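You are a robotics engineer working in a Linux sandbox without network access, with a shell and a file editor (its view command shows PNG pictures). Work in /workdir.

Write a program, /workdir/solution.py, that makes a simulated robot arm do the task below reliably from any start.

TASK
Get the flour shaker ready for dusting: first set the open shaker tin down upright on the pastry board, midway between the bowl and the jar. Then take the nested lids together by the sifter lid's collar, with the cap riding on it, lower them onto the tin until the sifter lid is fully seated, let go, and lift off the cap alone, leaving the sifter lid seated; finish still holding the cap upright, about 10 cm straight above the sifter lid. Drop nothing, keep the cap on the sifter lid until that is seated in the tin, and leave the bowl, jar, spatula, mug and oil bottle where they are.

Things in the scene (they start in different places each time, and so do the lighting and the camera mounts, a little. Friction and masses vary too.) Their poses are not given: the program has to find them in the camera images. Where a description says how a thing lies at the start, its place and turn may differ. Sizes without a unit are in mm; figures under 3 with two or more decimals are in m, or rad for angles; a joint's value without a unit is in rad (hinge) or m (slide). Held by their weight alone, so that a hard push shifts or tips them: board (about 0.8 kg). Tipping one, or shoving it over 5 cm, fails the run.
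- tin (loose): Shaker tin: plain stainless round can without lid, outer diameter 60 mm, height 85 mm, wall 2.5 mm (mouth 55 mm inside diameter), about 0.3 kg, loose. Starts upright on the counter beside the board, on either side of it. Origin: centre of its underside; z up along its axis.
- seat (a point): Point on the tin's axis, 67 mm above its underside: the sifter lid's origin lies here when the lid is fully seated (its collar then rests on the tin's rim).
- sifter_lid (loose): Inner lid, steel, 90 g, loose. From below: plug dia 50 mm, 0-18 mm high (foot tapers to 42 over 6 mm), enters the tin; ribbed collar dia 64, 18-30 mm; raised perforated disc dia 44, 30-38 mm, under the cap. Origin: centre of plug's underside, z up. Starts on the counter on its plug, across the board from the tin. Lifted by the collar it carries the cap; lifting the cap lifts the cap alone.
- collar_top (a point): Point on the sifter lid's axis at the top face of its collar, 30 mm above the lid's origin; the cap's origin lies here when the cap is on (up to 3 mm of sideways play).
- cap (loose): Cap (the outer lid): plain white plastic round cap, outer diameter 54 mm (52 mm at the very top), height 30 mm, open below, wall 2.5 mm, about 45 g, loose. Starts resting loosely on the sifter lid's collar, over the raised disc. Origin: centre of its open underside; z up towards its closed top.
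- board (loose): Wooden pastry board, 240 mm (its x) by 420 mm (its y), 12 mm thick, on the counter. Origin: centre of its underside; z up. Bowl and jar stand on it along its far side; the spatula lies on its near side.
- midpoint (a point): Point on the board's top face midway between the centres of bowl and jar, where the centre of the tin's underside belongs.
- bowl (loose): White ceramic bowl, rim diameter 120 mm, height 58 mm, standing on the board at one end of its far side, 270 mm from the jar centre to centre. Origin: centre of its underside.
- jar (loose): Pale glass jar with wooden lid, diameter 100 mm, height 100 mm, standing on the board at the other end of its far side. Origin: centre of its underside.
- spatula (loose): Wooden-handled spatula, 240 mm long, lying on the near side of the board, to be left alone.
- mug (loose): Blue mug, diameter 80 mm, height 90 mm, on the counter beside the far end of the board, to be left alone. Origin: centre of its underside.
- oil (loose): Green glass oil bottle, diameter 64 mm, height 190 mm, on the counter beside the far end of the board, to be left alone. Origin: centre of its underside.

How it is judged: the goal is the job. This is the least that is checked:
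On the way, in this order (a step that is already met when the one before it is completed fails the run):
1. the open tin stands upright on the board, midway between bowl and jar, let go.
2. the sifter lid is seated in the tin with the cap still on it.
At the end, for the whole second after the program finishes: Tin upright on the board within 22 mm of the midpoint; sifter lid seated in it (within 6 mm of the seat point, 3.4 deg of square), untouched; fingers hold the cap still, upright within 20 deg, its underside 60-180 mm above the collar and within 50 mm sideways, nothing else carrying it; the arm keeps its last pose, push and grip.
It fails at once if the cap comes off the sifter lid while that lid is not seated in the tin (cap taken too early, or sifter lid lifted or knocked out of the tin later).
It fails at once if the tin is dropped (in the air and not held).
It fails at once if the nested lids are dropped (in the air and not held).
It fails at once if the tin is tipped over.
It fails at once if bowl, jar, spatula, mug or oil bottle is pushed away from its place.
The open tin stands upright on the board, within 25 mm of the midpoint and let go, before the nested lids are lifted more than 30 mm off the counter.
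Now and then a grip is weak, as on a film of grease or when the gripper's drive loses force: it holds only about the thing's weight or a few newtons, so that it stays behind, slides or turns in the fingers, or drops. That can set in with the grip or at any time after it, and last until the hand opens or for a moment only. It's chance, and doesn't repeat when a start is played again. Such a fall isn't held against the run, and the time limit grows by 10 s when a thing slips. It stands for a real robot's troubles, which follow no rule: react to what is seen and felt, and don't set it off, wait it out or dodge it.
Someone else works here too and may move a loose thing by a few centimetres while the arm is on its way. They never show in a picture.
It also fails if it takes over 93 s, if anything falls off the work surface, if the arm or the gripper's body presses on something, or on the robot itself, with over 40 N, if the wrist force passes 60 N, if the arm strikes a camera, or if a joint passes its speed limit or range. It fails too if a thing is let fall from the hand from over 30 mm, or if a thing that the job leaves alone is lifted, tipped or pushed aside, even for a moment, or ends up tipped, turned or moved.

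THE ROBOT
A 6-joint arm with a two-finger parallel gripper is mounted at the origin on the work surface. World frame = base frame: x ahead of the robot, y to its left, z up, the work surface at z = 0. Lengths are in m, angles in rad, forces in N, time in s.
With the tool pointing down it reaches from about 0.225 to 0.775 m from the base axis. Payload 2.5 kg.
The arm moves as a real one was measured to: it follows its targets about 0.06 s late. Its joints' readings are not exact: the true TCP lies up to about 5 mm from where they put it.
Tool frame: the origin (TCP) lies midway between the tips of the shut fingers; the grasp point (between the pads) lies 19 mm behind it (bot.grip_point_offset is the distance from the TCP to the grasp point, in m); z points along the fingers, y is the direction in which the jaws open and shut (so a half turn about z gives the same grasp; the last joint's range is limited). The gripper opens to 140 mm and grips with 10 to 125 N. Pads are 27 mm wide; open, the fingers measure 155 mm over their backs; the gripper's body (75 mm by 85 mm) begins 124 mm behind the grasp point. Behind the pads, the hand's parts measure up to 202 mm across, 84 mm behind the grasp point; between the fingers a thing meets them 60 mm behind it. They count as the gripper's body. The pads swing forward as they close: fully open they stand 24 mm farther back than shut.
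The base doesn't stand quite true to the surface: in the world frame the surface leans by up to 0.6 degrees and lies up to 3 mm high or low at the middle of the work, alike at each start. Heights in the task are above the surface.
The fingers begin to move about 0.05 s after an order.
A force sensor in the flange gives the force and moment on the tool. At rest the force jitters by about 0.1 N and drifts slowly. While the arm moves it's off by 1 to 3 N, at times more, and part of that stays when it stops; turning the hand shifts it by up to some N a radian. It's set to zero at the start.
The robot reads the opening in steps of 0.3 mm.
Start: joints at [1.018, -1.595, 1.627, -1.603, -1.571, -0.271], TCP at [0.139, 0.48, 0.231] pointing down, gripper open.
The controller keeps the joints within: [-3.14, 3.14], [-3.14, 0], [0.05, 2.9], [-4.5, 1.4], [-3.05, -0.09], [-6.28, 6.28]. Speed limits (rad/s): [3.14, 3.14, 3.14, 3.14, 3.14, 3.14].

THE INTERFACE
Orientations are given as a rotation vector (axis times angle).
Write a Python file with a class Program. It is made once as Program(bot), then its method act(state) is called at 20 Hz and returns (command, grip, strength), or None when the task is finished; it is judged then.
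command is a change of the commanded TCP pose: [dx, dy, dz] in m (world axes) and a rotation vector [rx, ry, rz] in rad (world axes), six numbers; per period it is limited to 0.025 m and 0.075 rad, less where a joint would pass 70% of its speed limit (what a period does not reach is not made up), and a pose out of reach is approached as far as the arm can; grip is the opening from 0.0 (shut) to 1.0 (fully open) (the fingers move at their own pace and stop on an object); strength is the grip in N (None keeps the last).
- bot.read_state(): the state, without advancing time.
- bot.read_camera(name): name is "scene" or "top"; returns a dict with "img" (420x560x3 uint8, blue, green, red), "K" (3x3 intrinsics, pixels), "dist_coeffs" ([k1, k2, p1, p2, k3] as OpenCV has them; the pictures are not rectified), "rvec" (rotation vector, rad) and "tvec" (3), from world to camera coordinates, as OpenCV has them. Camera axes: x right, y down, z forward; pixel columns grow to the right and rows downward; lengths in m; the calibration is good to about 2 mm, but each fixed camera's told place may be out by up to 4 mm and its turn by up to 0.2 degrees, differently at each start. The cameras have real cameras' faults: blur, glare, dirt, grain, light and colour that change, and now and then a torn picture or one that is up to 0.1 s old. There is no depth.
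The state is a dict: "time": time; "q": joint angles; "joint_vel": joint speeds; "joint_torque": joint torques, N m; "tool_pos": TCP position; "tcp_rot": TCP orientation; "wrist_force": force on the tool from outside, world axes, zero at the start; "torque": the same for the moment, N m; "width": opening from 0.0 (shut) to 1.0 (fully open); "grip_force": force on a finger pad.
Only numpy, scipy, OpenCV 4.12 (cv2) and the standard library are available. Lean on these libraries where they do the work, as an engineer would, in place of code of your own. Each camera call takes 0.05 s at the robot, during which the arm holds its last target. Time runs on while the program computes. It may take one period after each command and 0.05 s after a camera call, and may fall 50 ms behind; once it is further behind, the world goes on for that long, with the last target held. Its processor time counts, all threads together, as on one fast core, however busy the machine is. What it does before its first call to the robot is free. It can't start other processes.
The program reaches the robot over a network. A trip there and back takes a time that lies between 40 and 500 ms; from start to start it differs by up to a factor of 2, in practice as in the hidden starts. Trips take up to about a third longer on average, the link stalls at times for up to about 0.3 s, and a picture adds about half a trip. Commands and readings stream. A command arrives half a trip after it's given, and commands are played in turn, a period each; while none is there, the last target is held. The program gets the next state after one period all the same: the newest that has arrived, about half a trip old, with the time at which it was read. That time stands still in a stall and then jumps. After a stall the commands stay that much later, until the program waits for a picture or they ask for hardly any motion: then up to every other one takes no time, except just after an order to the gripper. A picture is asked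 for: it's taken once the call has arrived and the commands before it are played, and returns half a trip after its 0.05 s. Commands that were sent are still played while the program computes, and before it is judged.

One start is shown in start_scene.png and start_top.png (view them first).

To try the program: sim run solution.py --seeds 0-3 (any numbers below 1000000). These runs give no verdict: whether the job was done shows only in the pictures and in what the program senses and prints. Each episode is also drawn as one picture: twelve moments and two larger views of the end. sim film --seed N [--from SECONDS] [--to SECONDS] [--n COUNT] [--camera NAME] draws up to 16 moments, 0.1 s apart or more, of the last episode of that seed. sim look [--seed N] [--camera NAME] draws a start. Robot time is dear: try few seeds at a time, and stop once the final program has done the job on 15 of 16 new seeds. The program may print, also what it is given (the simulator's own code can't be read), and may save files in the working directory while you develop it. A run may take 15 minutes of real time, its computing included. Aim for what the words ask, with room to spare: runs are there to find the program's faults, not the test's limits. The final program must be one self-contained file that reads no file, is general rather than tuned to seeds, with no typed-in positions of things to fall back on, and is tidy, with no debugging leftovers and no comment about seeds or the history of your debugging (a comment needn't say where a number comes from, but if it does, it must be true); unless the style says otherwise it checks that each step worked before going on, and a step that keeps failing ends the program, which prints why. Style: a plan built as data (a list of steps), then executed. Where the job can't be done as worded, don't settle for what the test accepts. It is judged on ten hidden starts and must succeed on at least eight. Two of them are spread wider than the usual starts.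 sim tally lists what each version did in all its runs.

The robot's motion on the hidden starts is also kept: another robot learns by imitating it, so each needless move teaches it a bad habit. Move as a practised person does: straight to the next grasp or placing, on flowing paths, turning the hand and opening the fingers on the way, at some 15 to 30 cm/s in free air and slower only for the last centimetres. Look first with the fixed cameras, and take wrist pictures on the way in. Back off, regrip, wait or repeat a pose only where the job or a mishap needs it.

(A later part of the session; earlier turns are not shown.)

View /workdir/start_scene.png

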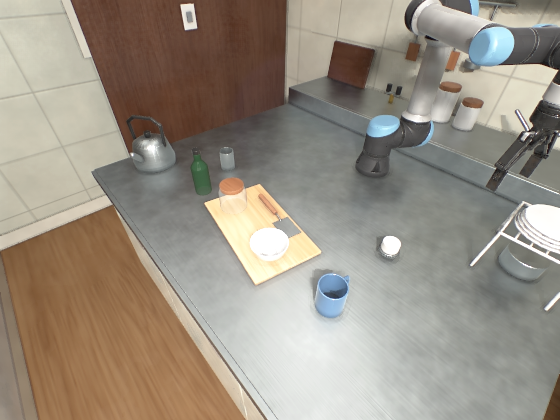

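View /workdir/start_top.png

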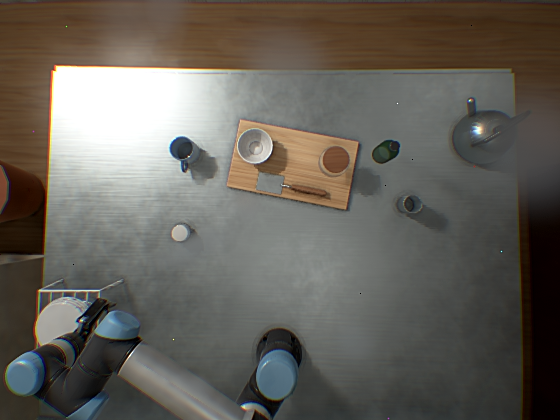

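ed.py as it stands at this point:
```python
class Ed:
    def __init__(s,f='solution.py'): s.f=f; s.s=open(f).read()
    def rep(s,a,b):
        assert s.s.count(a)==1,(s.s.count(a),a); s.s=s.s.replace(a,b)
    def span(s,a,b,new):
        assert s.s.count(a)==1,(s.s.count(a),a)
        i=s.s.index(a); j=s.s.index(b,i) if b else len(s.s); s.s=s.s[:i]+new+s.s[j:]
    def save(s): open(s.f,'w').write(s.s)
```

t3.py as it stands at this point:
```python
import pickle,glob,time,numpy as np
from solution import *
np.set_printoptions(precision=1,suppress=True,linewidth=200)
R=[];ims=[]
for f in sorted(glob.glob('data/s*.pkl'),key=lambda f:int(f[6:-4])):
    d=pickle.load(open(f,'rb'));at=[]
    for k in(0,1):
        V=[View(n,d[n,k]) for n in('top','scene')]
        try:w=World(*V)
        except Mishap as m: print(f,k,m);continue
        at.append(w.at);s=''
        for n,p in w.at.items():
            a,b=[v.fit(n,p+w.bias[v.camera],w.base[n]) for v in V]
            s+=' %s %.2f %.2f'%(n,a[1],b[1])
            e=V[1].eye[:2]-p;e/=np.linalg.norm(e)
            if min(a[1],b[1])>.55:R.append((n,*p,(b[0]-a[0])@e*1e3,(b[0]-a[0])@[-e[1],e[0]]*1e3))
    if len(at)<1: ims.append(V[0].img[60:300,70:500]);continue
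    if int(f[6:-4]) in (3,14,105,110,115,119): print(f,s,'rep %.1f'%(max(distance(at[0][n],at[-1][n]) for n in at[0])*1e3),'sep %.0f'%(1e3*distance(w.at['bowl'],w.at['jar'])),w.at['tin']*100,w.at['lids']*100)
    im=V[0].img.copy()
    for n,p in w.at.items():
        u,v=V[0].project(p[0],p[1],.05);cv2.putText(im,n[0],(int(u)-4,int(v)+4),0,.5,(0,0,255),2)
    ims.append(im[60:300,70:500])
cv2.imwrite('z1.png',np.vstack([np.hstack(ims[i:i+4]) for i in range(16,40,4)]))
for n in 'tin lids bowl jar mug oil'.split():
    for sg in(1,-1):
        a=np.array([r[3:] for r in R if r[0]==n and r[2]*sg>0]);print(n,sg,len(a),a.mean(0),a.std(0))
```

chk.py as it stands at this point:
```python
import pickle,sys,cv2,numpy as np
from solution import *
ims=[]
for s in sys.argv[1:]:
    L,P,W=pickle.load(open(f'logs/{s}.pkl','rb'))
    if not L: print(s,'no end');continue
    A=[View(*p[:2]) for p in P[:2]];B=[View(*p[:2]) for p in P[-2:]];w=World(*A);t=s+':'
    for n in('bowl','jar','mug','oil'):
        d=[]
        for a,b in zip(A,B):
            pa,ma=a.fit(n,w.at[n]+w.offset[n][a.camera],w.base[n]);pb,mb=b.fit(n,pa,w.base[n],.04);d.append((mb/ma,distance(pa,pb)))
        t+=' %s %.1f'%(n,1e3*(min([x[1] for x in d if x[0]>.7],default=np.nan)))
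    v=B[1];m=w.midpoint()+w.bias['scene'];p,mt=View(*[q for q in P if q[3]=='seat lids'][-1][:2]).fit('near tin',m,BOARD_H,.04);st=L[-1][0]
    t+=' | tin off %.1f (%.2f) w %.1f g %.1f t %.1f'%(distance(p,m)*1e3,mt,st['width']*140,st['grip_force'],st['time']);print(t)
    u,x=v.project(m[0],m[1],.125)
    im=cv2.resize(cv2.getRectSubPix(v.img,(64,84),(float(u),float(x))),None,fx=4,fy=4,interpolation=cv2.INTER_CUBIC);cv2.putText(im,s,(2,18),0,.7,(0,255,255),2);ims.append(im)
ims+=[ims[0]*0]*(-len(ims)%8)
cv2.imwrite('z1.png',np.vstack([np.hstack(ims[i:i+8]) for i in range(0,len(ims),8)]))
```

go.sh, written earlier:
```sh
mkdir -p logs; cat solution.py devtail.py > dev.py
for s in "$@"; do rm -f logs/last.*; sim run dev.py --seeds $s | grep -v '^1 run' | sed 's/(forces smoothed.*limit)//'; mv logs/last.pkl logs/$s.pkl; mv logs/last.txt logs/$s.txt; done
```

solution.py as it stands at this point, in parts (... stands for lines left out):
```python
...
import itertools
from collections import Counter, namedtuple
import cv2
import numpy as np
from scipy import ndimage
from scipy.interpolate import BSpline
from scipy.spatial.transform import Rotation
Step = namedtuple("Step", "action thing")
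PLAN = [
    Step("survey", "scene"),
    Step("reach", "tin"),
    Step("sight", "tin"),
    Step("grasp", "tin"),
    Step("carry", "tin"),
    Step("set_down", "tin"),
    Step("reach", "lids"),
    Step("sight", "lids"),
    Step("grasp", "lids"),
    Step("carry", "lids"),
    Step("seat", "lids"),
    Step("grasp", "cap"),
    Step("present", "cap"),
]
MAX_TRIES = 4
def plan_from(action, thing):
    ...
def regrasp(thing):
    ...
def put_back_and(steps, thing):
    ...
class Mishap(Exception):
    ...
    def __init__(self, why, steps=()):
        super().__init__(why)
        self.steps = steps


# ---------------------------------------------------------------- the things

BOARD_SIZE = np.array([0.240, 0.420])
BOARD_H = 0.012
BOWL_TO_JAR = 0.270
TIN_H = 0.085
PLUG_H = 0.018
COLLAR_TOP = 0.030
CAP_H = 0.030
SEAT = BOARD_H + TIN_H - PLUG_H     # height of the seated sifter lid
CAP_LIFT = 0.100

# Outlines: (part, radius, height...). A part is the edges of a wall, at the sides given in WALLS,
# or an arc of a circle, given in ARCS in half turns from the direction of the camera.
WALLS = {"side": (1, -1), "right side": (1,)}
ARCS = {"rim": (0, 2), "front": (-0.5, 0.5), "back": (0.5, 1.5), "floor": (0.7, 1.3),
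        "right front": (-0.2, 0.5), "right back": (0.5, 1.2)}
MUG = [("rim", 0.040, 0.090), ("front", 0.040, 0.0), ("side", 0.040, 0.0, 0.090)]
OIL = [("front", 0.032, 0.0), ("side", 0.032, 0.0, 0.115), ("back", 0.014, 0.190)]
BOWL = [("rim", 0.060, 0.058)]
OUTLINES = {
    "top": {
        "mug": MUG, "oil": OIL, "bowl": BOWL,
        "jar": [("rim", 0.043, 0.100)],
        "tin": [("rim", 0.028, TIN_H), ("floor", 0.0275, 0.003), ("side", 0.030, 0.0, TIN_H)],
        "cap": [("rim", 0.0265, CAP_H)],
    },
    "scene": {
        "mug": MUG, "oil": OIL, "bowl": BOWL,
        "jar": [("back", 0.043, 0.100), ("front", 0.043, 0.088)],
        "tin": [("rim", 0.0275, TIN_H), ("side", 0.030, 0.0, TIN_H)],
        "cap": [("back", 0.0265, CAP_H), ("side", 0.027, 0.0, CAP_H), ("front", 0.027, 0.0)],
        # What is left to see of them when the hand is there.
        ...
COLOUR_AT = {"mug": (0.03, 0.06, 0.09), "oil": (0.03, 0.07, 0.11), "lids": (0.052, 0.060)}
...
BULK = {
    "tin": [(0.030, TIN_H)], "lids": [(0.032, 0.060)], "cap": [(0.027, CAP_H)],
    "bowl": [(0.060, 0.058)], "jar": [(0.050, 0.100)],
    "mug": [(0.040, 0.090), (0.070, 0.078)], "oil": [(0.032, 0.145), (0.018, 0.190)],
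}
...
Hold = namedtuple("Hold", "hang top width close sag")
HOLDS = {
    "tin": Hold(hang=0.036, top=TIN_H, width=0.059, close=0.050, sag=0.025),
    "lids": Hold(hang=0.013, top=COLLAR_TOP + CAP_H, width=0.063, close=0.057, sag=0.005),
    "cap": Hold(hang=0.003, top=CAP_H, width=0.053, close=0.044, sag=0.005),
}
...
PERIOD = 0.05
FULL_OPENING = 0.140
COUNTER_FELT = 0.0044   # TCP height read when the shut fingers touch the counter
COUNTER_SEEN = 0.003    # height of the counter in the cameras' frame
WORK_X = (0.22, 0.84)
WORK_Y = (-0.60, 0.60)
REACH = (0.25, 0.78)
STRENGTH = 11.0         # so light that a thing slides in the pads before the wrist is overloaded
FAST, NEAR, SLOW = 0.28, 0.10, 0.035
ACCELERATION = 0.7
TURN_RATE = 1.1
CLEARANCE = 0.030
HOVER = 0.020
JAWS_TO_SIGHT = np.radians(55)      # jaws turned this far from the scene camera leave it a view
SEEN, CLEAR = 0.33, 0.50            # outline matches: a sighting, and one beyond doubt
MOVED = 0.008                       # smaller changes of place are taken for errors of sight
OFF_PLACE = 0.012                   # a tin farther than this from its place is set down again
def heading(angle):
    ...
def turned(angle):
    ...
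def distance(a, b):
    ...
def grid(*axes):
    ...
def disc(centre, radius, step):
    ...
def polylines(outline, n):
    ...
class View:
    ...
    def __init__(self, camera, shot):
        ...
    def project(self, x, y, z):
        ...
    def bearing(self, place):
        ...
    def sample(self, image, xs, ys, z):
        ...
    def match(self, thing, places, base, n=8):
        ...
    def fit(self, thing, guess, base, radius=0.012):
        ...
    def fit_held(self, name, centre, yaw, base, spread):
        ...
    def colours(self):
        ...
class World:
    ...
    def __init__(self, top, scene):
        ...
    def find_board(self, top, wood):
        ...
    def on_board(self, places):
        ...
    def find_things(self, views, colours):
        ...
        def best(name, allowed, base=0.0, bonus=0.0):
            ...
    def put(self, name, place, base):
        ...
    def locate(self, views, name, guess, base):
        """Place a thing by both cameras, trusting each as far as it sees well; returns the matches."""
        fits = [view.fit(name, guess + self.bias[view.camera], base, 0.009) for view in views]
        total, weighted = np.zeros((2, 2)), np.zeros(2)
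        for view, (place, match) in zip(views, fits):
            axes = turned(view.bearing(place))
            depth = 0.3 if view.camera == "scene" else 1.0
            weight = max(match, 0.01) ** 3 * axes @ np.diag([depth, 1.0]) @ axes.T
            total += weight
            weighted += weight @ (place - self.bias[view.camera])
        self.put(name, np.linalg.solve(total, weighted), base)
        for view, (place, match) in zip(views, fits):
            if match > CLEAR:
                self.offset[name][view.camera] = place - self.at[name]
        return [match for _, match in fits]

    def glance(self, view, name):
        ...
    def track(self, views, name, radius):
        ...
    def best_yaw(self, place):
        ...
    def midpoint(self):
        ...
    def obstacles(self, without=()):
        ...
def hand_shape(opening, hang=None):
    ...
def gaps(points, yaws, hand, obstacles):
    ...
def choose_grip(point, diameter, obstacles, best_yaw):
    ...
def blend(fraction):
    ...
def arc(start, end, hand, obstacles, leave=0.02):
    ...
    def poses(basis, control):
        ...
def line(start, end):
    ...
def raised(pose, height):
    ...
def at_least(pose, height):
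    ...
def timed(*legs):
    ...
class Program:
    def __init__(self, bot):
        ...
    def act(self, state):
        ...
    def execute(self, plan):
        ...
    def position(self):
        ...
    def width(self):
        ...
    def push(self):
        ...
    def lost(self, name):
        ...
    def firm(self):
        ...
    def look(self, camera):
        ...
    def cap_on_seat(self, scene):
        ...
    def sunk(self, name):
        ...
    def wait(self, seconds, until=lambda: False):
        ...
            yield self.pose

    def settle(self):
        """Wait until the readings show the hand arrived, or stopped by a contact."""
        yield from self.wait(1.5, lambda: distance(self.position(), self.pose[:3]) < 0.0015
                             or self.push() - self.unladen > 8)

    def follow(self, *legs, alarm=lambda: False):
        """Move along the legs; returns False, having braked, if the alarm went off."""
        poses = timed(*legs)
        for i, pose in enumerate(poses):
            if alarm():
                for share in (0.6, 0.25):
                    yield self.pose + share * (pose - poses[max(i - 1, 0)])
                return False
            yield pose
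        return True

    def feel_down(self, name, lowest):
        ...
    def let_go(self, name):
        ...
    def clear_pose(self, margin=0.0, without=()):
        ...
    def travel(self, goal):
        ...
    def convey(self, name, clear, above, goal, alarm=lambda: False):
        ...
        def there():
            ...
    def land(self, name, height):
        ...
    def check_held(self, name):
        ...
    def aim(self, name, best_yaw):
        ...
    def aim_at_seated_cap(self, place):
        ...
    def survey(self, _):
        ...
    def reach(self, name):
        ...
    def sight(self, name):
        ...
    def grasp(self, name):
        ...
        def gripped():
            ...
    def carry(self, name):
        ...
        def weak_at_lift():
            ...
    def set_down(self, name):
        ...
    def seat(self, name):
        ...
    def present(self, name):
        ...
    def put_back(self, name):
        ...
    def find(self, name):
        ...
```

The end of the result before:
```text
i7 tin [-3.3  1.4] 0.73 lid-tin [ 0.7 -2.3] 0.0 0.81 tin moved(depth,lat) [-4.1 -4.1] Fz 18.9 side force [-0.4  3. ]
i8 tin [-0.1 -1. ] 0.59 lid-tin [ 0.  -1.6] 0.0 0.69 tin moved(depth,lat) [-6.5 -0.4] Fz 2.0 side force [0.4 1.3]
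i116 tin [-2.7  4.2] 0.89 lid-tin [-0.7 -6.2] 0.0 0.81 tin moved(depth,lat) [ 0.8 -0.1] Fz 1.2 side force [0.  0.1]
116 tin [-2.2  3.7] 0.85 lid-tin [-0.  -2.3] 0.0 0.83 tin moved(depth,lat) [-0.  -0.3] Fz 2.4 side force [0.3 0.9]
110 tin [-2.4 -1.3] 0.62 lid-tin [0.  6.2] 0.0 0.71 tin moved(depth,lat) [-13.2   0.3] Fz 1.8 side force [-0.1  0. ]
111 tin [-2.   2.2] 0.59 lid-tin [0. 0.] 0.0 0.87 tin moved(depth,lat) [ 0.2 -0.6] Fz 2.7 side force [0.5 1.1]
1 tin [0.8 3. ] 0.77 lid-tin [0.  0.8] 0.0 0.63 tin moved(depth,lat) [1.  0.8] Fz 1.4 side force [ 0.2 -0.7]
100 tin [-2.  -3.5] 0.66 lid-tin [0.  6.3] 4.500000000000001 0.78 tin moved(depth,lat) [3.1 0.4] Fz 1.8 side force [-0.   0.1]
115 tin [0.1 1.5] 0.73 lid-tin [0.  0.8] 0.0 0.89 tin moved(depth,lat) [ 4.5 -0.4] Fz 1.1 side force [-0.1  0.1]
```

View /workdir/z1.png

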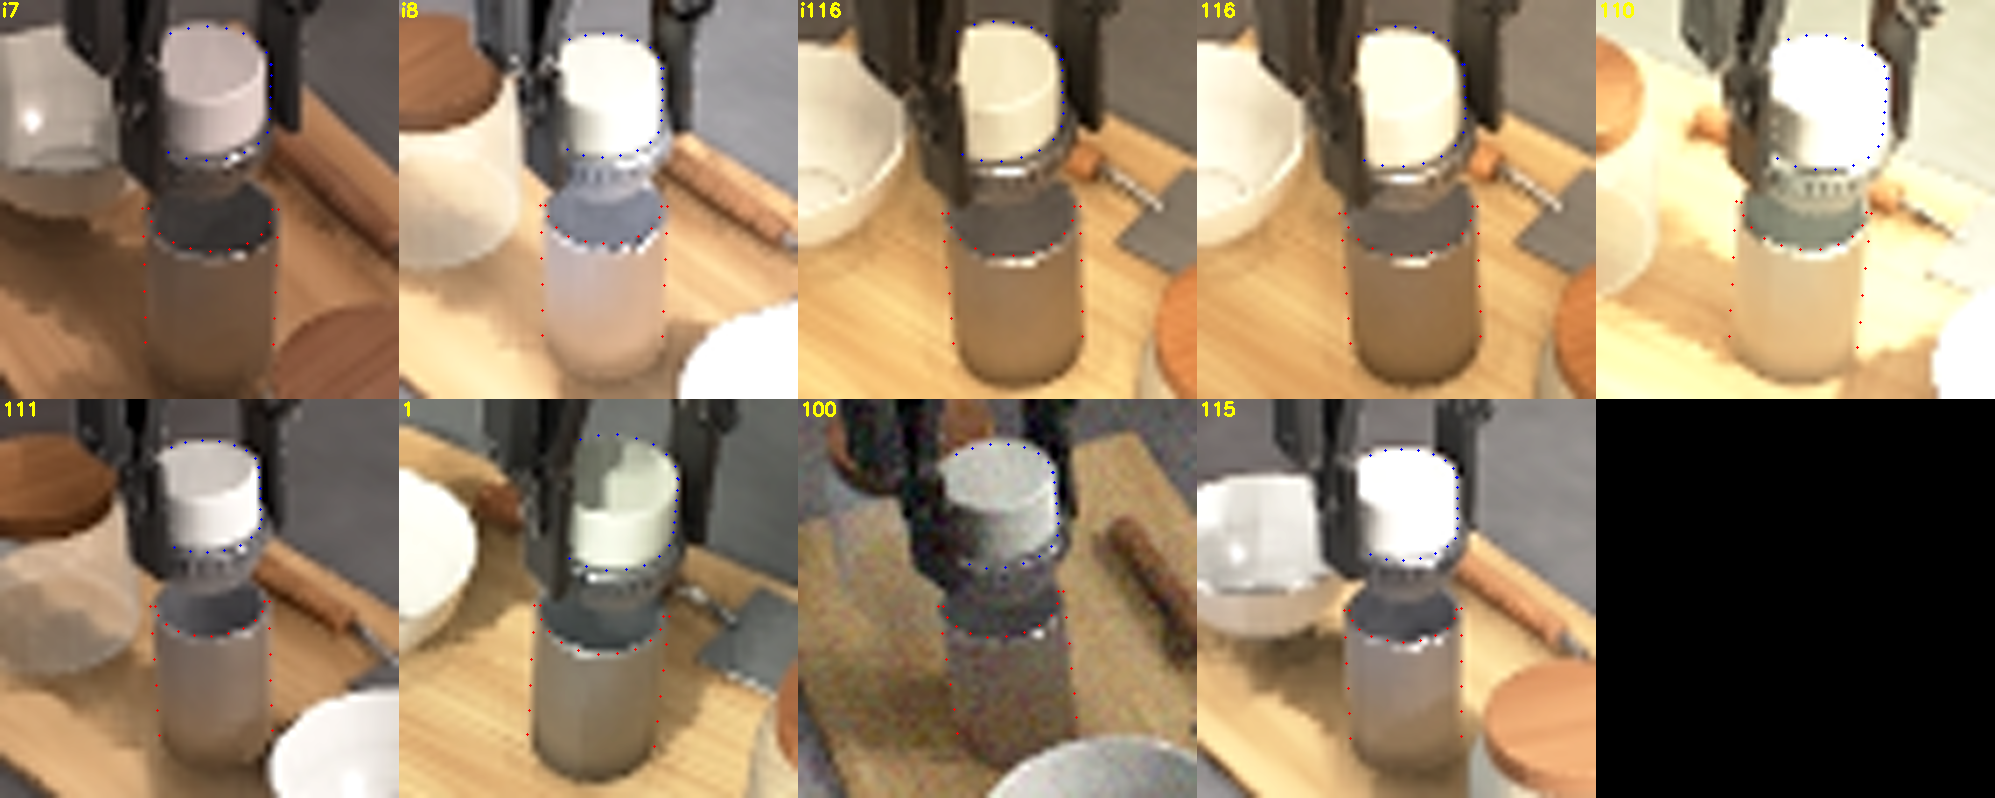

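```bash
cd /workdir; cat > t10.py <<'E'
import pickle,glob,sys,numpy as np
from solution import *
np.set_printoptions(precision=1,suppress=True,linewidth=250)
O=OUTLINES['scene'];S=("side",.03,0,.085);Fr=lambda r:("front",r,.085)
vs={'cur':[Fr(.0275),S],'26':[Fr(.026),S],'two':[Fr(.0255),Fr(.032),S],'twob':[Fr(.026),Fr(.026),Fr(.0325),S],'twoc':[Fr(.0265),Fr(.031),S]}
res={k:[] for k in vs};names=[]
for f in sorted(glob.glob('logs/*.pkl')):
    L,P,W=pickle.load(open(f,'rb'))
    q=[p for p in P if L and p[3]=='seat lids' and L[p[2]-1][1][2]>.12]
    if not q: continue
    n,shot,i,_=q[-1];v=View(n,shot);p=L[i-1][1];ex=p[:2]+W['bias']['scene'];R=turned(p[3]);names.append(f[5:-4])
    lid,_=v.fit('near cap',ex,p[2]+.017,.016)
    for k,o in vs.items():
        O['near tin']=o;t,m=v.fit('near tin',ex,BOARD_H,.05);off=v.fit_held('lids',t,p[3],p[2]-.013,(.0013,.005,.0017))[0]
        res[k].append((((t-lid)@R)[0]*1e3,(t-ex)@heading(v.bearing(t))*1e3,(off@R)[1]*1e3,m*10))
print(names)
for k,r in res.items():
    r=np.array(r);print(k)
    for c,l in enumerate(('j','depth','lid-tin u','match')):print('  ',l,r[:,c],'med %.1f sd %.1f'%(np.median(r[:,c]),r[:,c].std()))
E
python3 t10.py
```

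```text
['0', '1', '100', '11', '110', '111', '112', '113', '115', '116', '117', '12', '120', '2', '3', '4', '5', 'i116', 'i7', 'i8']
cur
   j [-0.8  1.4 -4.1 -3.3  0.1 -0.4 -2.5 -3.1 -1.7 -1.  -0.   2.4 -2.2 -5.4 -2.3 -0.9 -1.5  2.  -3.  -1.1] med -1.3 sd 1.9
   depth [ 0.6  2.9 -4.1 -4.9 -2.5  0.6  3.9  1.8  1.3  1.8 -1.3  2.7  3.  -0.3  0.8 -2.7  1.7  1.9 -0.8 -0.9] med 0.7 sd 2.4
   lid-tin u [ 0.   0.8  6.3  0.   6.2  0.  -2.3 -1.6  0.8 -2.3  0.   1.6 -2.3  0.8  2.3 -0.8 -2.3 -6.2 -2.3 -1.6] med 0.0 sd 2.8
   match [5.5 7.7 6.6 6.9 6.2 5.9 7.3 6.5 7.3 8.5 5.8 7.9 7.  8.4 7.4 7.  7.7 8.9 7.3 5.9] med 7.2 sd 0.9
26
   j [-0.1  1.7 -3.2 -3.3  1.9  0.5 -1.8 -3.1 -1.8 -0.2  0.4  3.5 -1.8 -4.4 -2.3  0.  -0.9  2.7 -2.6  0.2] med -0.6 sd 2.1
   depth [ 2.6  3.5 -2.5 -4.9 -0.3  1.9  5.   1.8  1.6  3.3 -0.3  4.7  3.3  0.6  0.8 -0.9  3.1  3.3 -0.2  1.7] med 1.8 sd 2.4
   lid-tin u [-0.8 -0.   6.3  0.   5.5  0.  -2.3 -1.6  0.8 -3.9  0.   0.  -1.6  1.6  2.3 -1.6 -3.1 -7.  -2.3 -2.3] med -0.4 sd 2.9
   match [5.5 7.8 6.6 6.8 6.1 6.  7.2 6.5 7.3 8.4 5.8 7.9 6.8 8.5 7.4 7.  7.7 8.9 7.3 5.9] med 7.1 sd 0.9
two
   j [-0.8 -0.3 -4.6 -3.3  0.4 -0.4 -2.1 -3.  -3.3 -2.   0.4  1.5 -1.8 -5.8 -2.8 -0.9 -1.1  0.9 -3.  -0.8] med -1.5 sd 1.8
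   depth [ 0.6  0.5 -4.6 -4.9 -3.   0.6  4.4  1.6 -1.1 -0.8 -1.1  1.5  3.3 -0.9  0.2 -2.7  1.9  0.1 -0.5 -0.3] med -0.1 sd 2.3
   lid-tin u [ 0.   1.6  6.3  0.   7.   0.  -2.3 -0.8  2.3 -0.8  0.   2.3 -1.6  0.8  2.3 -0.8 -2.3 -5.5 -2.3 -1.6] med 0.0 sd 2.8
   match [5.6 7.2 6.3 7.1 6.3 5.9 7.  6.1 7.1 7.6 5.6 7.2 6.6 7.9 7.3 6.9 7.  8.2 7.3 6.3] med 7.0 sd 0.7
twob
   j [-0.9 -0.1 -4.5 -2.9  0.4 -0.8 -2.1 -3.  -2.5  0.2  0.5  2.  -1.1 -4.9 -2.7 -0.4 -1.3  2.4 -2.6 -0.8] med -1.0 sd 1.9
   depth [ 0.9  1.1 -4.3 -4.7 -3.   0.6  4.4  1.6  0.5  3.3 -1.   2.1  4.4  0.2  0.5 -1.3  2.5  2.2 -0.2 -0. ] med 0.6 sd 2.4
   lid-tin u [ 0.   1.6  5.5  0.   7.  -0.8 -2.3 -0.8  1.6 -3.9  0.   1.6 -2.3  0.8  2.3 -2.3 -3.1 -6.2 -2.3 -2.3] med -0.4 sd 3.0
   match [5.9 7.4 6.4 7.3 6.6 6.2 7.1 6.1 7.3 7.4 5.8 7.2 6.5 7.9 7.5 7.1 6.9 8.1 7.4 6.7] med 7.1 sd 0.6
twoc
   j [-0.8 -0.3 -4.6 -3.2  0.8  0.  -2.1 -3.  -2.5 -2.1  0.4  1.9 -2.2 -5.8 -2.7 -0.7 -1.6  1.3 -3.  -0.8] med -1.8 sd 1.9
   depth [ 0.6  0.5 -4.6 -5.2 -2.7  0.8  4.4  1.6  0.5 -0.5 -1.1  1.8  3.  -1.2  0.5 -1.9  2.   0.4 -0.5 -0. ] med 0.4 sd 2.3
   lid-tin u [ 0.   1.6  6.3  0.   7.   0.  -2.3 -0.8  1.6 -0.8  0.   2.3 -2.3  0.8  2.3 -1.6 -2.3 -5.5 -2.3 -2.3] med 0.0 sd 2.9
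   match [5.7 7.5 6.5 7.2 6.5 6.  7.2 6.2 7.3 7.8 5.8 7.5 6.8 8.1 7.5 7.1 7.2 8.5 7.4 6.5] med 7.2 sd 0.7
```

```bash
cd /workdir; python3 - <<'E'
from ed import Ed
e=Ed()
e.span('        # What is left to see','    },\n}','''        # What is left to see of them when the hand is there; the bright cap looks a little wide.
        "near tin": [("front", 0.027, TIN_H), ("side", 0.030, 0.0, TIN_H)],
        "near cap": [("right back", 0.0275, CAP_H), ("right side", 0.0282, 0.0, CAP_H),
                     ("right front", 0.0282, 0.0)],
''')
e.span('''        yield from self.wait(1.5, lambda: distance(self.position(), self.pose[:3]) < 0.0015''','    def follow','''        def stopped():
            return self.push() - self.unladen > 8 and np.abs(self.state["joint_vel"]).max() < 0.015

        yield from self.wait(1.5, lambda: distance(self.position(), self.pose[:3]) < 0.0015 or stopped())

''')
e.rep('base, 0.009) for view','base, 0.013) for view')
e.save()
E
sed -i "s/^vs=.*/vs={'cur':O['near tin']}/" t10.py; python3 t10.py; python3 t3.py | head -8;  bash go.sh $(seq 200 209); python3 chk.py $(seq 200 209); cp z1.png z2.png; python3 t9.py $(seq 200 209)
```

View /workdir/z2.png

```text
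['0', '1', '100', '11', '110', '111', '112', '113', '115', '116', '117', '12', '120', '2', '3', '4', '5', 'i116', 'i7', 'i8']
cur
   j [-2.   0.6 -4.1 -3.   1.2  0.4 -2.2 -3.2 -2.4 -0.7 -0.3  1.2 -2.7 -6.8 -2.6 -0.6 -1.2  2.  -3.5 -0.2] med -1.6 sd 2.1
   depth [ 0.6  3.5 -4.1 -4.9 -0.7  1.7  4.4  1.8  1.3  2.3 -1.   3.8  3.  -0.1  0.8 -2.2  1.7  2.5 -0.8  1.7] med 1.5 sd 2.4
   lid-tin u [ 0.   0.   5.5 -0.8  4.7 -0.8 -2.3 -2.3  0.8 -3.9 -0.8  0.8 -3.1  0.8  1.6 -2.3 -3.1 -7.  -2.3 -3.1] med -0.8 sd 2.8
   match [5.5 7.7 6.6 6.8 6.1 6.  7.3 6.5 7.3 8.5 5.8 7.9 6.9 8.5 7.4 7.  7.7 8.9 7.3 5.9] med 7.2 sd 0.9
data/s3.pkl  mug 0.72 0.81 oil 0.92 0.97 tin 0.79 0.76 lids 0.49 0.91 bowl 0.91 0.82 jar 0.89 0.80 rep 0.4 sep 269 [ 49.8 -29.8] [42.7 44.4]
data/s14.pkl  mug 0.74 0.67 oil 0.93 0.75 tin 0.77 0.47 lids 0.71 0.88 bowl 0.94 0.75 jar 0.86 0.70 rep 1.1 sep 270 [ 54.8 -39.3] [52.3 41.7]
data/s105.pkl  mug 0.75 0.77 oil 0.94 0.97 tin 0.79 0.63 lids 0.46 0.85 bowl 0.93 0.91 jar 0.79 0.85 rep 0.4 sep 270 [ 55.8 -37.7] [40.  39.7]
data/s110.pkl  mug 0.77 0.83 oil 0.94 0.96 tin 0.83 0.65 lids 0.65 0.79 bowl 0.92 0.59 jar 0.86 0.92 rep 0.0 sep 267 [ 45.2 -25. ] [39.5 41.6]
data/s115.pkl  mug 0.72 0.78 oil 0.84 0.91 tin 0.62 0.63 lids 0.41 0.91 bowl 0.88 0.80 jar 0.51 0.77 rep 0.7 sep 269 [ 42.5 -39.3] [57.9 42.4]
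data/s119.pkl  mug 0.77 0.70 oil 0.93 0.96 tin 0.70 0.61 lids 0.79 0.83 bowl 0.95 0.90 jar 0.87 0.90 rep 0.2 sep 269 [ 32.2 -27.5] [42.3 24.7]
tin 1 47 [0.5 0.5] [4.3 4.1]
tin -1 24 [-3.5 -0.2] [7.1 4.5]
seed 200: ran (23.11 s, 0.08 s of it while the program computed)
  peaks : {'wrist_N': 11.61, 'joint_speed': 0.32}
  printed:
    letgo tin  z 11.8 F 2.0
    held lids [-0.  -2.3] sunk 0.0 m 0.88
    letgo lids  z 78.4 F 3.5
    held cap [-1.5  0.6] sunk 0.0 m 0.88
    Done: the sifter lid is seated in the tin and the cap is held above it.
seed 200 drawn, picture: /workdir/pics/film_73_200.png
seed 201: ran (27.12 s, 0.07 s of it while the program computed)
  peaks : {'wrist_N': 17.16, 'joint_speed': 0.33}
  printed:
    letgo tin  z 11.7 F 3.3
    held lids [0.  5.5] sunk 4.5 m 0.80
    letgo lids  z 78.2 F 4.3
    held cap [-1.5  3.1] sunk 4.5 m 0.88
    Done: the sifter lid is seated in the tin and the cap is held above it.
seed 201 drawn, picture: /workdir/pics/film_74_201.png
seed 202: ran (25.6 s, 0.07 s of it while the program computed)
  peaks : {'wrist_N': 13.93, 'joint_speed': 0.41}
  printed:
    letgo tin  z 11.3 F 2.4
    held lids [ 0.6 -2.3] sunk 0.0 m 0.85
    letgo lids  z 78.6 F 6.0
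    held cap [0.  1.2] sunk 1.5 m 0.83
    Done: the sifter lid is seated in the tin and the cap is held above it.
seed 202 drawn, picture: /workdir/pics/film_75_202.png
seed 203: ran (26.55 s, 0.07 s of it while the program computed)
  peaks : {'wrist_N': 12.68, 'joint_speed': 0.35}; upsets: ['tin was moved 23 mm at 4.3 s']
  printed:
    track tin True [-10.8  23.5] [0.67, 0.68]
    letgo tin  z 12.1 F 3.9
    held lids [0. 7.] sunk 0.0 m 0.69
    letgo lids  z 78.3 F 2.4
    held cap [0.  1.2] sunk 3.0 m 0.75
    Done: the sifter lid is seated in the tin and the cap is held above it.
seed 203 drawn, picture: /workdir/pics/film_76_203.png
seed 204: ran (26.15 s, 0.07 s of it while the program computed)
  peaks : {'wrist_N': 12.4, 'joint_speed': 0.34}
  printed:
    letgo tin  z 11.8 F 0.4
    held lids [0.  2.3] sunk 0.0 m 0.67
    letgo lids  z 77.8 F 6.3
    held cap [-0.  -0.6] sunk 7.5 m 0.76
    Done: the sifter lid is seated in the tin and the cap is held above it.
seed 204 drawn, picture: /workdir/pics/film_77_204.png
seed 205: ran (27.53 s, 0.07 s of it while the program computed)
  peaks : {'wrist_N': 14.08, 'joint_speed': 0.4}; upsets: ['tin was moved 21 mm at 4.6 s']
  printed:
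    track tin True [ -3.4 -20. ] [0.62, 0.78]
    letgo tin  z 11.1 F 3.3
    held lids [-0.  -0.8] sunk 0.0 m 0.83
    letgo lids  z 78.8 F 4.0
    held cap [0.  1.2] sunk 1.5 m 0.87
    Done: the sifter lid is seated in the tin and the cap is held above it.
seed 205 drawn, picture: /workdir/pics/film_78_205.png
seed 206: ran (27.32 s, 0.1 s of it while the program computed)
  peaks : {'wrist_N': 18.12, 'joint_speed': 0.33}; upsets: ['tin was moved 22 mm at 4.5 s']
  printed:
    track tin True [-7.6 28.1] [0.4, 0.6]
    letgo tin  z 12.2 F 1.3
    held lids [0. 7.] sunk 3.0 m 0.74
    letgo lids  z 78.4 F 7.3
    held cap [-3.   4.4] sunk 4.5 m 0.82
    Done: the sifter lid is seated in the tin and the cap is held above it.
seed 206 drawn, picture: /workdir/pics/film_79_206.png
seed 207: ran (25.87 s, 0.07 s of it while the program computed)
  peaks : {'wrist_N': 14.63, 'joint_speed': 0.37}; upsets: ['tin was moved 16 mm at 1.9 s']
  printed:
    track tin True [16.2  2.7] [0.27, 0.56]
    letgo tin  z 11.2 F 4.5
    track tin True [-7.9  5.8] [0.68, 0.71]
    held lids [-0.  -5.5] sunk 0.0 m 0.65
    letgo lids  z 78.6 F 3.8
    held cap [-3.   2.5] sunk 0.0 m 0.73
    Done: the sifter lid is seated in the tin and the cap is held above it.
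seed 207 drawn, picture: /workdir/pics/film_80_207.png
seed 208: ran (85.13 s, 0.07 s of it while the program computed)
  peaks : {'wrist_N': 13.79, 'joint_speed': 0.34}
  printed:
    letgo tin  z 11.8 F 2.0
    17.1 s, seat lids: the tin is not under the lids
    letgo lids  z 0.2 F 4.9
    held tin [-1.5  1.9] sunk 0.0 m 0.50
    letgo tin slid z 18.3 F 7.7
    33.6 s, carry lids: the lids slipped out of the fingers
    letgo lids slid z 16.1 F 1.0
    track lids True [-3.1  4.3] [0.36, 0.89]
    40.0 s, seat lids: the tin is not under the lids
    letgo lids  z 0.2 F 0.8
    letgo tin  z 12.2 F 3.1
    58.8 s, seat lids: the tin is not under the lids
    letgo lids  z 0.1 F 3.4
    letgo tin  z 12.3 F 3.1
    held lids [-0.6  1.6] sunk 0.0 m 0.73
    letgo lids  z 78.2 F 1.8
    held cap [-1.5  2.5] sunk 3.0 m 0.83
    Done: the sifter lid is seated in the tin and the cap is held above it.
seed 208 drawn, picture: /workdir/pics/film_81_208.png
seed 209: ran (28.62 s, 0.08 s of it while the program computed)
  peaks : {'wrist_N': 10.63, 'joint_speed': 0.51}
  printed:
    letgo tin  z 11.7 F 1.3
    12.6 s, carry lids: the grip went weak
    held lids [ 0.  -1.2] sunk 13.5 m 0.66
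    letgo lids slid z 3.3 F 0.8
    letgo lids slid z 2.0 F 0.5
    track lids True [3.9 3.8] [0.45, 0.78]
    held lids [ 0.6 -0.8] sunk 1.5 m 0.48
    letgo lids  z 78.7 F 4.8
    held cap [ 1.5 -3.8] sunk 0.0 m 0.35
    Done: the sifter lid is seated in the tin and the cap is held above it.
seed 209 drawn, picture: /workdir/pics/film_82_209.png
200: bowl 0.3 jar 2.1 mug 0.3 oil 0.3 | tin off 3.4 (0.82) w 54.0 g 11.1 t 21.1
201: bowl 0.3 jar 0.6 mug 0.6 oil 0.3 | tin off 1.8 (0.76) w 53.4 g 11.4 t 25.1
202: bowl 2.5 jar 0.6 mug 0.3 oil 0.3 | tin off 5.1 (0.61) w 53.2 g 11.2 t 23.6
203: bowl 2.0 jar 1.2 mug 1.9 oil 0.3 | tin off 2.4 (0.56) w 52.9 g 11.1 t 24.4
204: bowl 1.4 jar 1.8 mug 0.3 oil 0.3 | tin off 1.5 (0.71) w 52.1 g 15.0 t 24.0
205: bowl 1.0 jar 0.3 mug 0.3 oil 0.3 | tin off 3.0 (0.69) w 52.6 g 11.1 t 25.4
206: bowl 2.2 jar 0.3 mug 0.8 oil 0.3 | tin off 2.8 (0.63) w 54.0 g 11.1 t 25.2
207: bowl 0.3 jar 0.3 mug 0.3 oil 0.3 | tin off 8.2 (0.70) w 53.4 g 11.5 t 23.7
208: bowl 0.3 jar 0.8 mug 0.3 oil 0.3 | tin off 2.7 (0.49) w 54.0 g 11.1 t 83.1
209: bowl 1.4 jar 0.8 mug 0.3 oil 0.3 | tin off 1.7 (0.59) w 54.3 g 11.1 t 26.7
200 tin [-2.4  2.6] 0.82 lid-tin [-0.  -2.3] 0.0 0.88 tin moved(depth,lat) [ 0.3 -0. ] Fz 1.5 side force [-0.2  0. ]
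201 tin [-1.8 -0.5] 0.76 lid-tin [0.  5.5] 4.500000000000001 0.80 tin moved(depth,lat) [7.7 0.4] Fz 1.3 side force [-0.1 -0. ]
202 tin [0.6 4.9] 0.61 lid-tin [ 0.6 -2.3] 0.0 0.85 tin moved(depth,lat) [10.9 -0.5] Fz 1.8 side force [0.4 0.5]
203 tin [ 1.7 -1.7] 0.56 lid-tin [0. 7.] 0.0 0.69 tin moved(depth,lat) [-10.4  -0.7] Fz 1.5 side force [0.1 0.8]
204 tin [1.5 0.6] 0.71 lid-tin [0.  2.3] 0.0 0.67 tin moved(depth,lat) [-0.7  0.7] Fz 1.5 side force [ 0.  -0.1]
205 tin [-0.3  3.1] 0.69 lid-tin [-0.  -0.8] 0.0 0.83 tin moved(depth,lat) [-10.4  -1.6] Fz 1.8 side force [ 0. -0.]
206 tin [-2.2 -0.9] 0.63 lid-tin [0. 7.] 3.0 0.74 tin moved(depth,lat) [-3.3 -0.2] Fz 0.9 side force [-0. -0.]
207 tin [-3.8  7.2] 0.70 lid-tin [-0.  -5.5] 0.0 0.65 tin moved(depth,lat) [-8.8 -0.4] Fz 1.0 side force [ 0.1 -0. ]
208 tin [-2.4  0.7] 0.49 lid-tin [-0.6  1.6] 0.0 0.73 tin moved(depth,lat) [ 0.4 -1.4] Fz 0.8 side force [-0.1 -0.7]
209 tin [-1.6  0.9] 0.59 lid-tin [ 0.7 -0.8] 1.5 0.48 tin moved(depth,lat) [-3.8 -1.6] Fz 6.8 side force [0.2 0.9]
```

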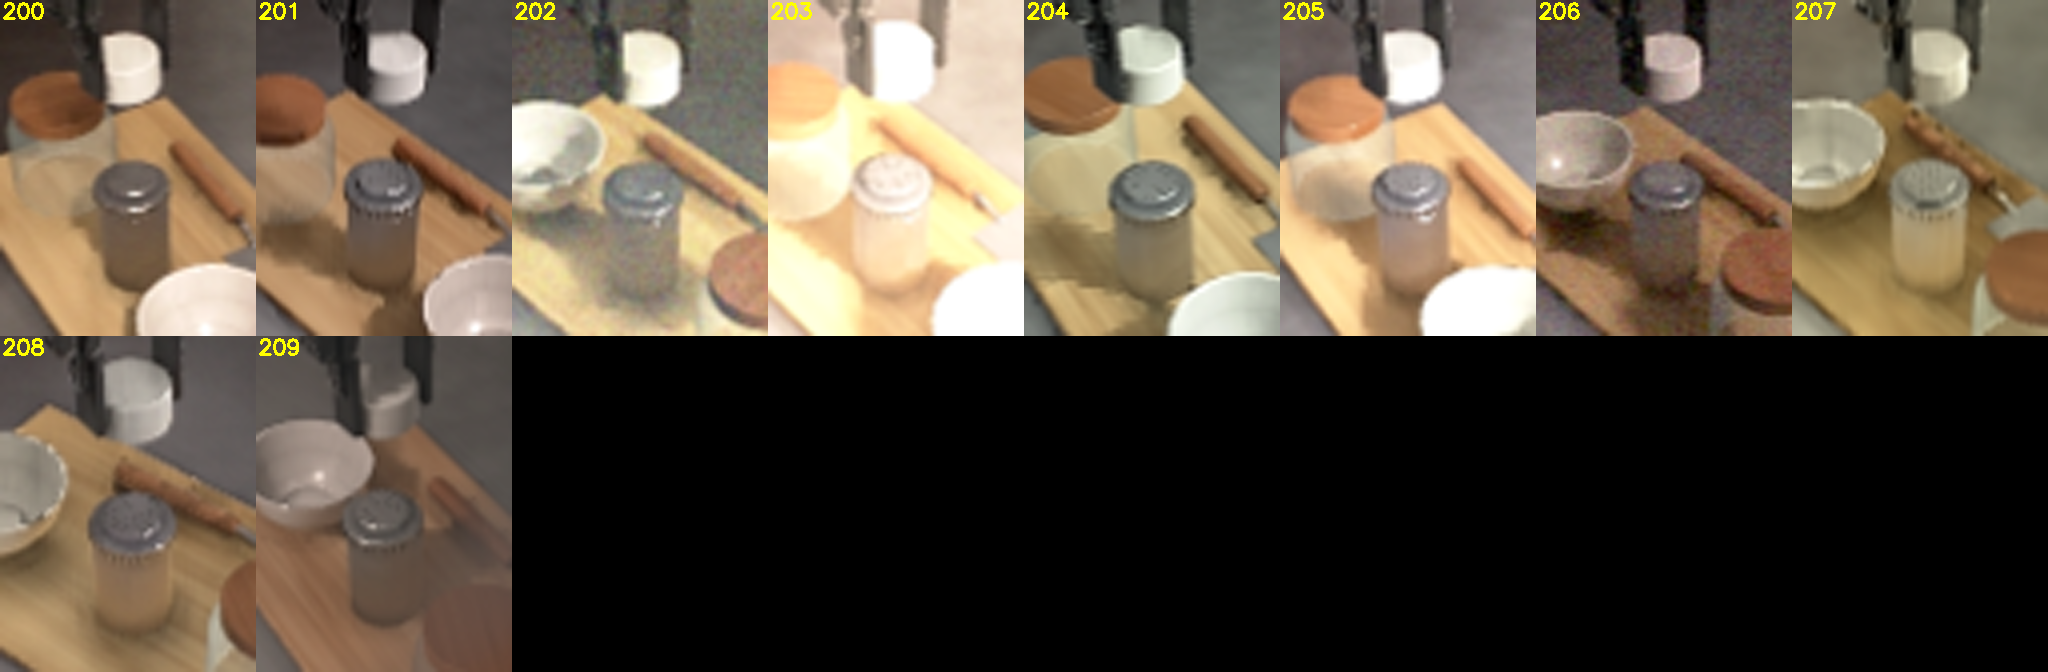

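```bash
cd /workdir; cat > t11.py <<'E'
import pickle,glob,sys,numpy as np
from solution import *
np.set_printoptions(precision=1,suppress=True,linewidth=250)
ims=[]
for f in sorted(glob.glob('logs/*.pkl')):
    L,P,W=pickle.load(open(f,'rb'))
    for n,shot,i,_ in [p for p in P if L and p[3]=='seat lids' and L[p[2]-1][1][2]>.12]:
        v=View(n,shot);p=L[i-1][1];ex=p[:2]+W['bias']['scene'];S=turned(v.bearing(ex))
        t,m=v.fit('near tin',ex,BOARD_H,.05);t2,m2=v.fit('near tin',ex,BOARD_H,.009)
        r=[v.fit('near tin',ex+S@d,BOARD_H,.009)[1] for d in np.array([(.02,0),(-.02,0),(0,.02),(0,-.02)])]
        print(f,(t-ex)@S*1e3,'%.2f'%m,(t2-ex)@S*1e3,'%.2f'%m2,'if moved 20:',np.array(r)*10)
        if '208' in f:
            u0,v0=[int(a) for a in v.project(ex[0],ex[1],.1)];ims.append(cv2.resize(cv2.getRectSubPix(v.img,(57,57),(u0,v0)),None,fx=6,fy=6,interpolation=cv2.INTER_CUBIC))
cv2.imwrite('z1.png',np.hstack(ims[::2]))
E
python3 t11.py
```

View /workdir/z1.png

```text
logs/0.pkl [0.6 1.1] 0.55 [1.3 1.1] 0.55 if moved 20: [4.8 4.1 2.1 0.9]
logs/1.pkl [3.5 1.1] 0.77 [3.1 1. ] 0.77 if moved 20: [7.2 5.7 4.2 1.3]
logs/100.pkl [-4.1 -0.4] 0.66 [-4.2 -0.2] 0.66 if moved 20: [4.4 6.2 1.8 1.9]
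logs/11.pkl [-4.9  1.5] 0.68 [-4.9  1.4] 0.68 if moved 20: [5.  6.7 3.4 1.7]
logs/110.pkl [-0.7  0.9] 0.61 [-0.6  0.7] 0.62 if moved 20: [5.1 5.7 0.4 1.2]
logs/111.pkl [1.7 2.8] 0.60 [1.7 3. ] 0.60 if moved 20: [ 5.6  4.6  4.2 -1.1]
logs/112.pkl [4.4 3.4] 0.73 [4.4 3.3] 0.73 if moved 20: [6.9 4.3 3.7 0.6]
logs/113.pkl [1.9 2. ] 0.65 [2.2 1.7] 0.65 if moved 20: [6.  5.1 2.4 1.1]
logs/115.pkl [1.3 0.8] 0.73 [1.4 0.9] 0.73 if moved 20: [6.7 6.5 2.8 0.9]
logs/116.pkl [2.4 3.9] 0.85 [2.2 4. ] 0.85 if moved 20: [8.2 6.9 7.  1.9]
logs/117.pkl [-1.   1.6] 0.58 [-1.2  1.8] 0.58 if moved 20: [5.2 4.9 2.  1.4]
logs/12.pkl [3.8 0.5] 0.79 [4.  0.5] 0.79 if moved 20: [7.4 5.9 3.6 1.6]
logs/120.pkl [3.  3.9] 0.69 [3.  3.7] 0.69 if moved 20: [6.7 4.9 4.6 0.4]
logs/2.pkl [-0.1  1.2] 0.85 [-0.6  1.2] 0.85 if moved 20: [7.6 5.9 4.9 0.8]
logs/200.pkl [0.7 3.5] 0.82 [0.9 3.4] 0.82 if moved 20: [7.4 6.2 6.2 2.4]
logs/201.pkl [-1.5  1.2] 0.76 [-1.3  1.1] 0.76 if moved 20: [6.7 6.  2.6 2.4]
logs/202.pkl [4.3 2.3] 0.61 [4.8 2.2] 0.60 if moved 20: [5.6 3.6 3.  1.3]
logs/203.pkl [-0.4 -2.3] 0.56 [-0.9 -2.7] 0.56 if moved 20: [ 4.6  5.2 -0.   2.3]
logs/204.pkl [ 1.3 -0.9] 0.71 [ 1.2 -0.7] 0.71 if moved 20: [6.5 6.  0.7 3.2]
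logs/205.pkl [2.4 2. ] 0.69 [2.4 2.1] 0.69 if moved 20: [6.5 5.6 3.8 0.5]
logs/206.pkl [-2.   1.3] 0.63 [-2.   1.4] 0.63 if moved 20: [5.3 5.2 1.5 0.5]
logs/207.pkl [3.8 7.2] 0.70 [3.7 7.3] 0.70 if moved 20: [ 6.3  5.1  6.8 -1.2]
logs/208.pkl [-49.9   4. ] 0.48 [-0.7  2.2] 0.46 if moved 20: [3.7 3.6 2.  1.5]
logs/208.pkl [-49.9   4. ] 0.49 [-0.7  2.2] 0.47 if moved 20: [3.8 3.7 2.1 1.4]
logs/208.pkl [-49.9   4. ] 0.48 [0.4 2.1] 0.46 if moved 20: [3.8 3.6 2.1 1.6]
logs/208.pkl [-51.6   4.7] 0.63 [-3.7  4.4] 0.52 if moved 20: [3.9 5.3 2.9 1.8]
logs/208.pkl [-51.6   4.7] 0.64 [-3.7  4.4] 0.51 if moved 20: [3.9 5.4 2.9 1.8]
logs/208.pkl [-51.6   4.7] 0.63 [-3.7  4.4] 0.52 if moved 20: [3.9 5.3 2.9 1.9]
logs/208.pkl [-51.8   6.1] 0.51 [0.1 2.4] 0.47 if moved 20: [4.  3.6 2.4 1.8]
logs/208.pkl [-51.8   6.1] 0.51 [0.1 2.4] 0.48 if moved 20: [4.1 3.5 2.4 1.8]
logs/208.pkl [-51.8   6.1] 0.51 [0.1 2.4] 0.47 if moved 20: [4.  3.6 2.4 1.7]
logs/208.pkl [-0.8  2.4] 0.49 [-0.9  2.5] 0.49 if moved 20: [4.  3.9 2.6 1.6]
logs/209.pkl [-0.2  1.8] 0.59 [0.7 1.8] 0.59 if moved 20: [5.  4.6 2.2 0.1]
logs/3.pkl [0.8 0.6] 0.74 [0.2 0.5] 0.74 if moved 20: [6.7 5.7 2.2 1.6]
logs/4.pkl [-2.2  3.4] 0.70 [-2.1  3.3] 0.71 if moved 20: [6.  6.1 5.  1.4]
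logs/5.pkl [1.7 1. ] 0.77 [2.8 0.9] 0.77 if moved 20: [7.3 5.8 3.6 1.5]
logs/i116.pkl [2.7 4.1] 0.86 [2.2 4. ] 0.86 if moved 20: [8.3 6.3 7.2 1.8]
logs/i116.pkl [2.7 4.1] 0.85 [2.2 4. ] 0.85 if moved 20: [8.3 6.3 7.1 1.8]
logs/i116.pkl [2.4 3.9] 0.85 [2.2 4. ] 0.85 if moved 20: [8.2 6.3 7.1 1.9]
logs/i116.pkl [2.5 4.5] 0.89 [2.3 4.6] 0.89 if moved 20: [8.4 6.3 8.  1.4]
logs/i7.pkl [-0.7  3.6] 0.73 [-0.7  3.8] 0.73 if moved 20: [6.2 5.4 5.6 1.1]
logs/i8.pkl [ 1.7 -1.6] 0.60 [ 1.6 -1.4] 0.60 if moved 20: [5.2 5.9 0.4 2.8]
logs/i8.pkl [ 1.7 -0.4] 0.59 [-0.8 -0.5] 0.59 if moved 20: [5.3 5.3 0.5 2.7]
```

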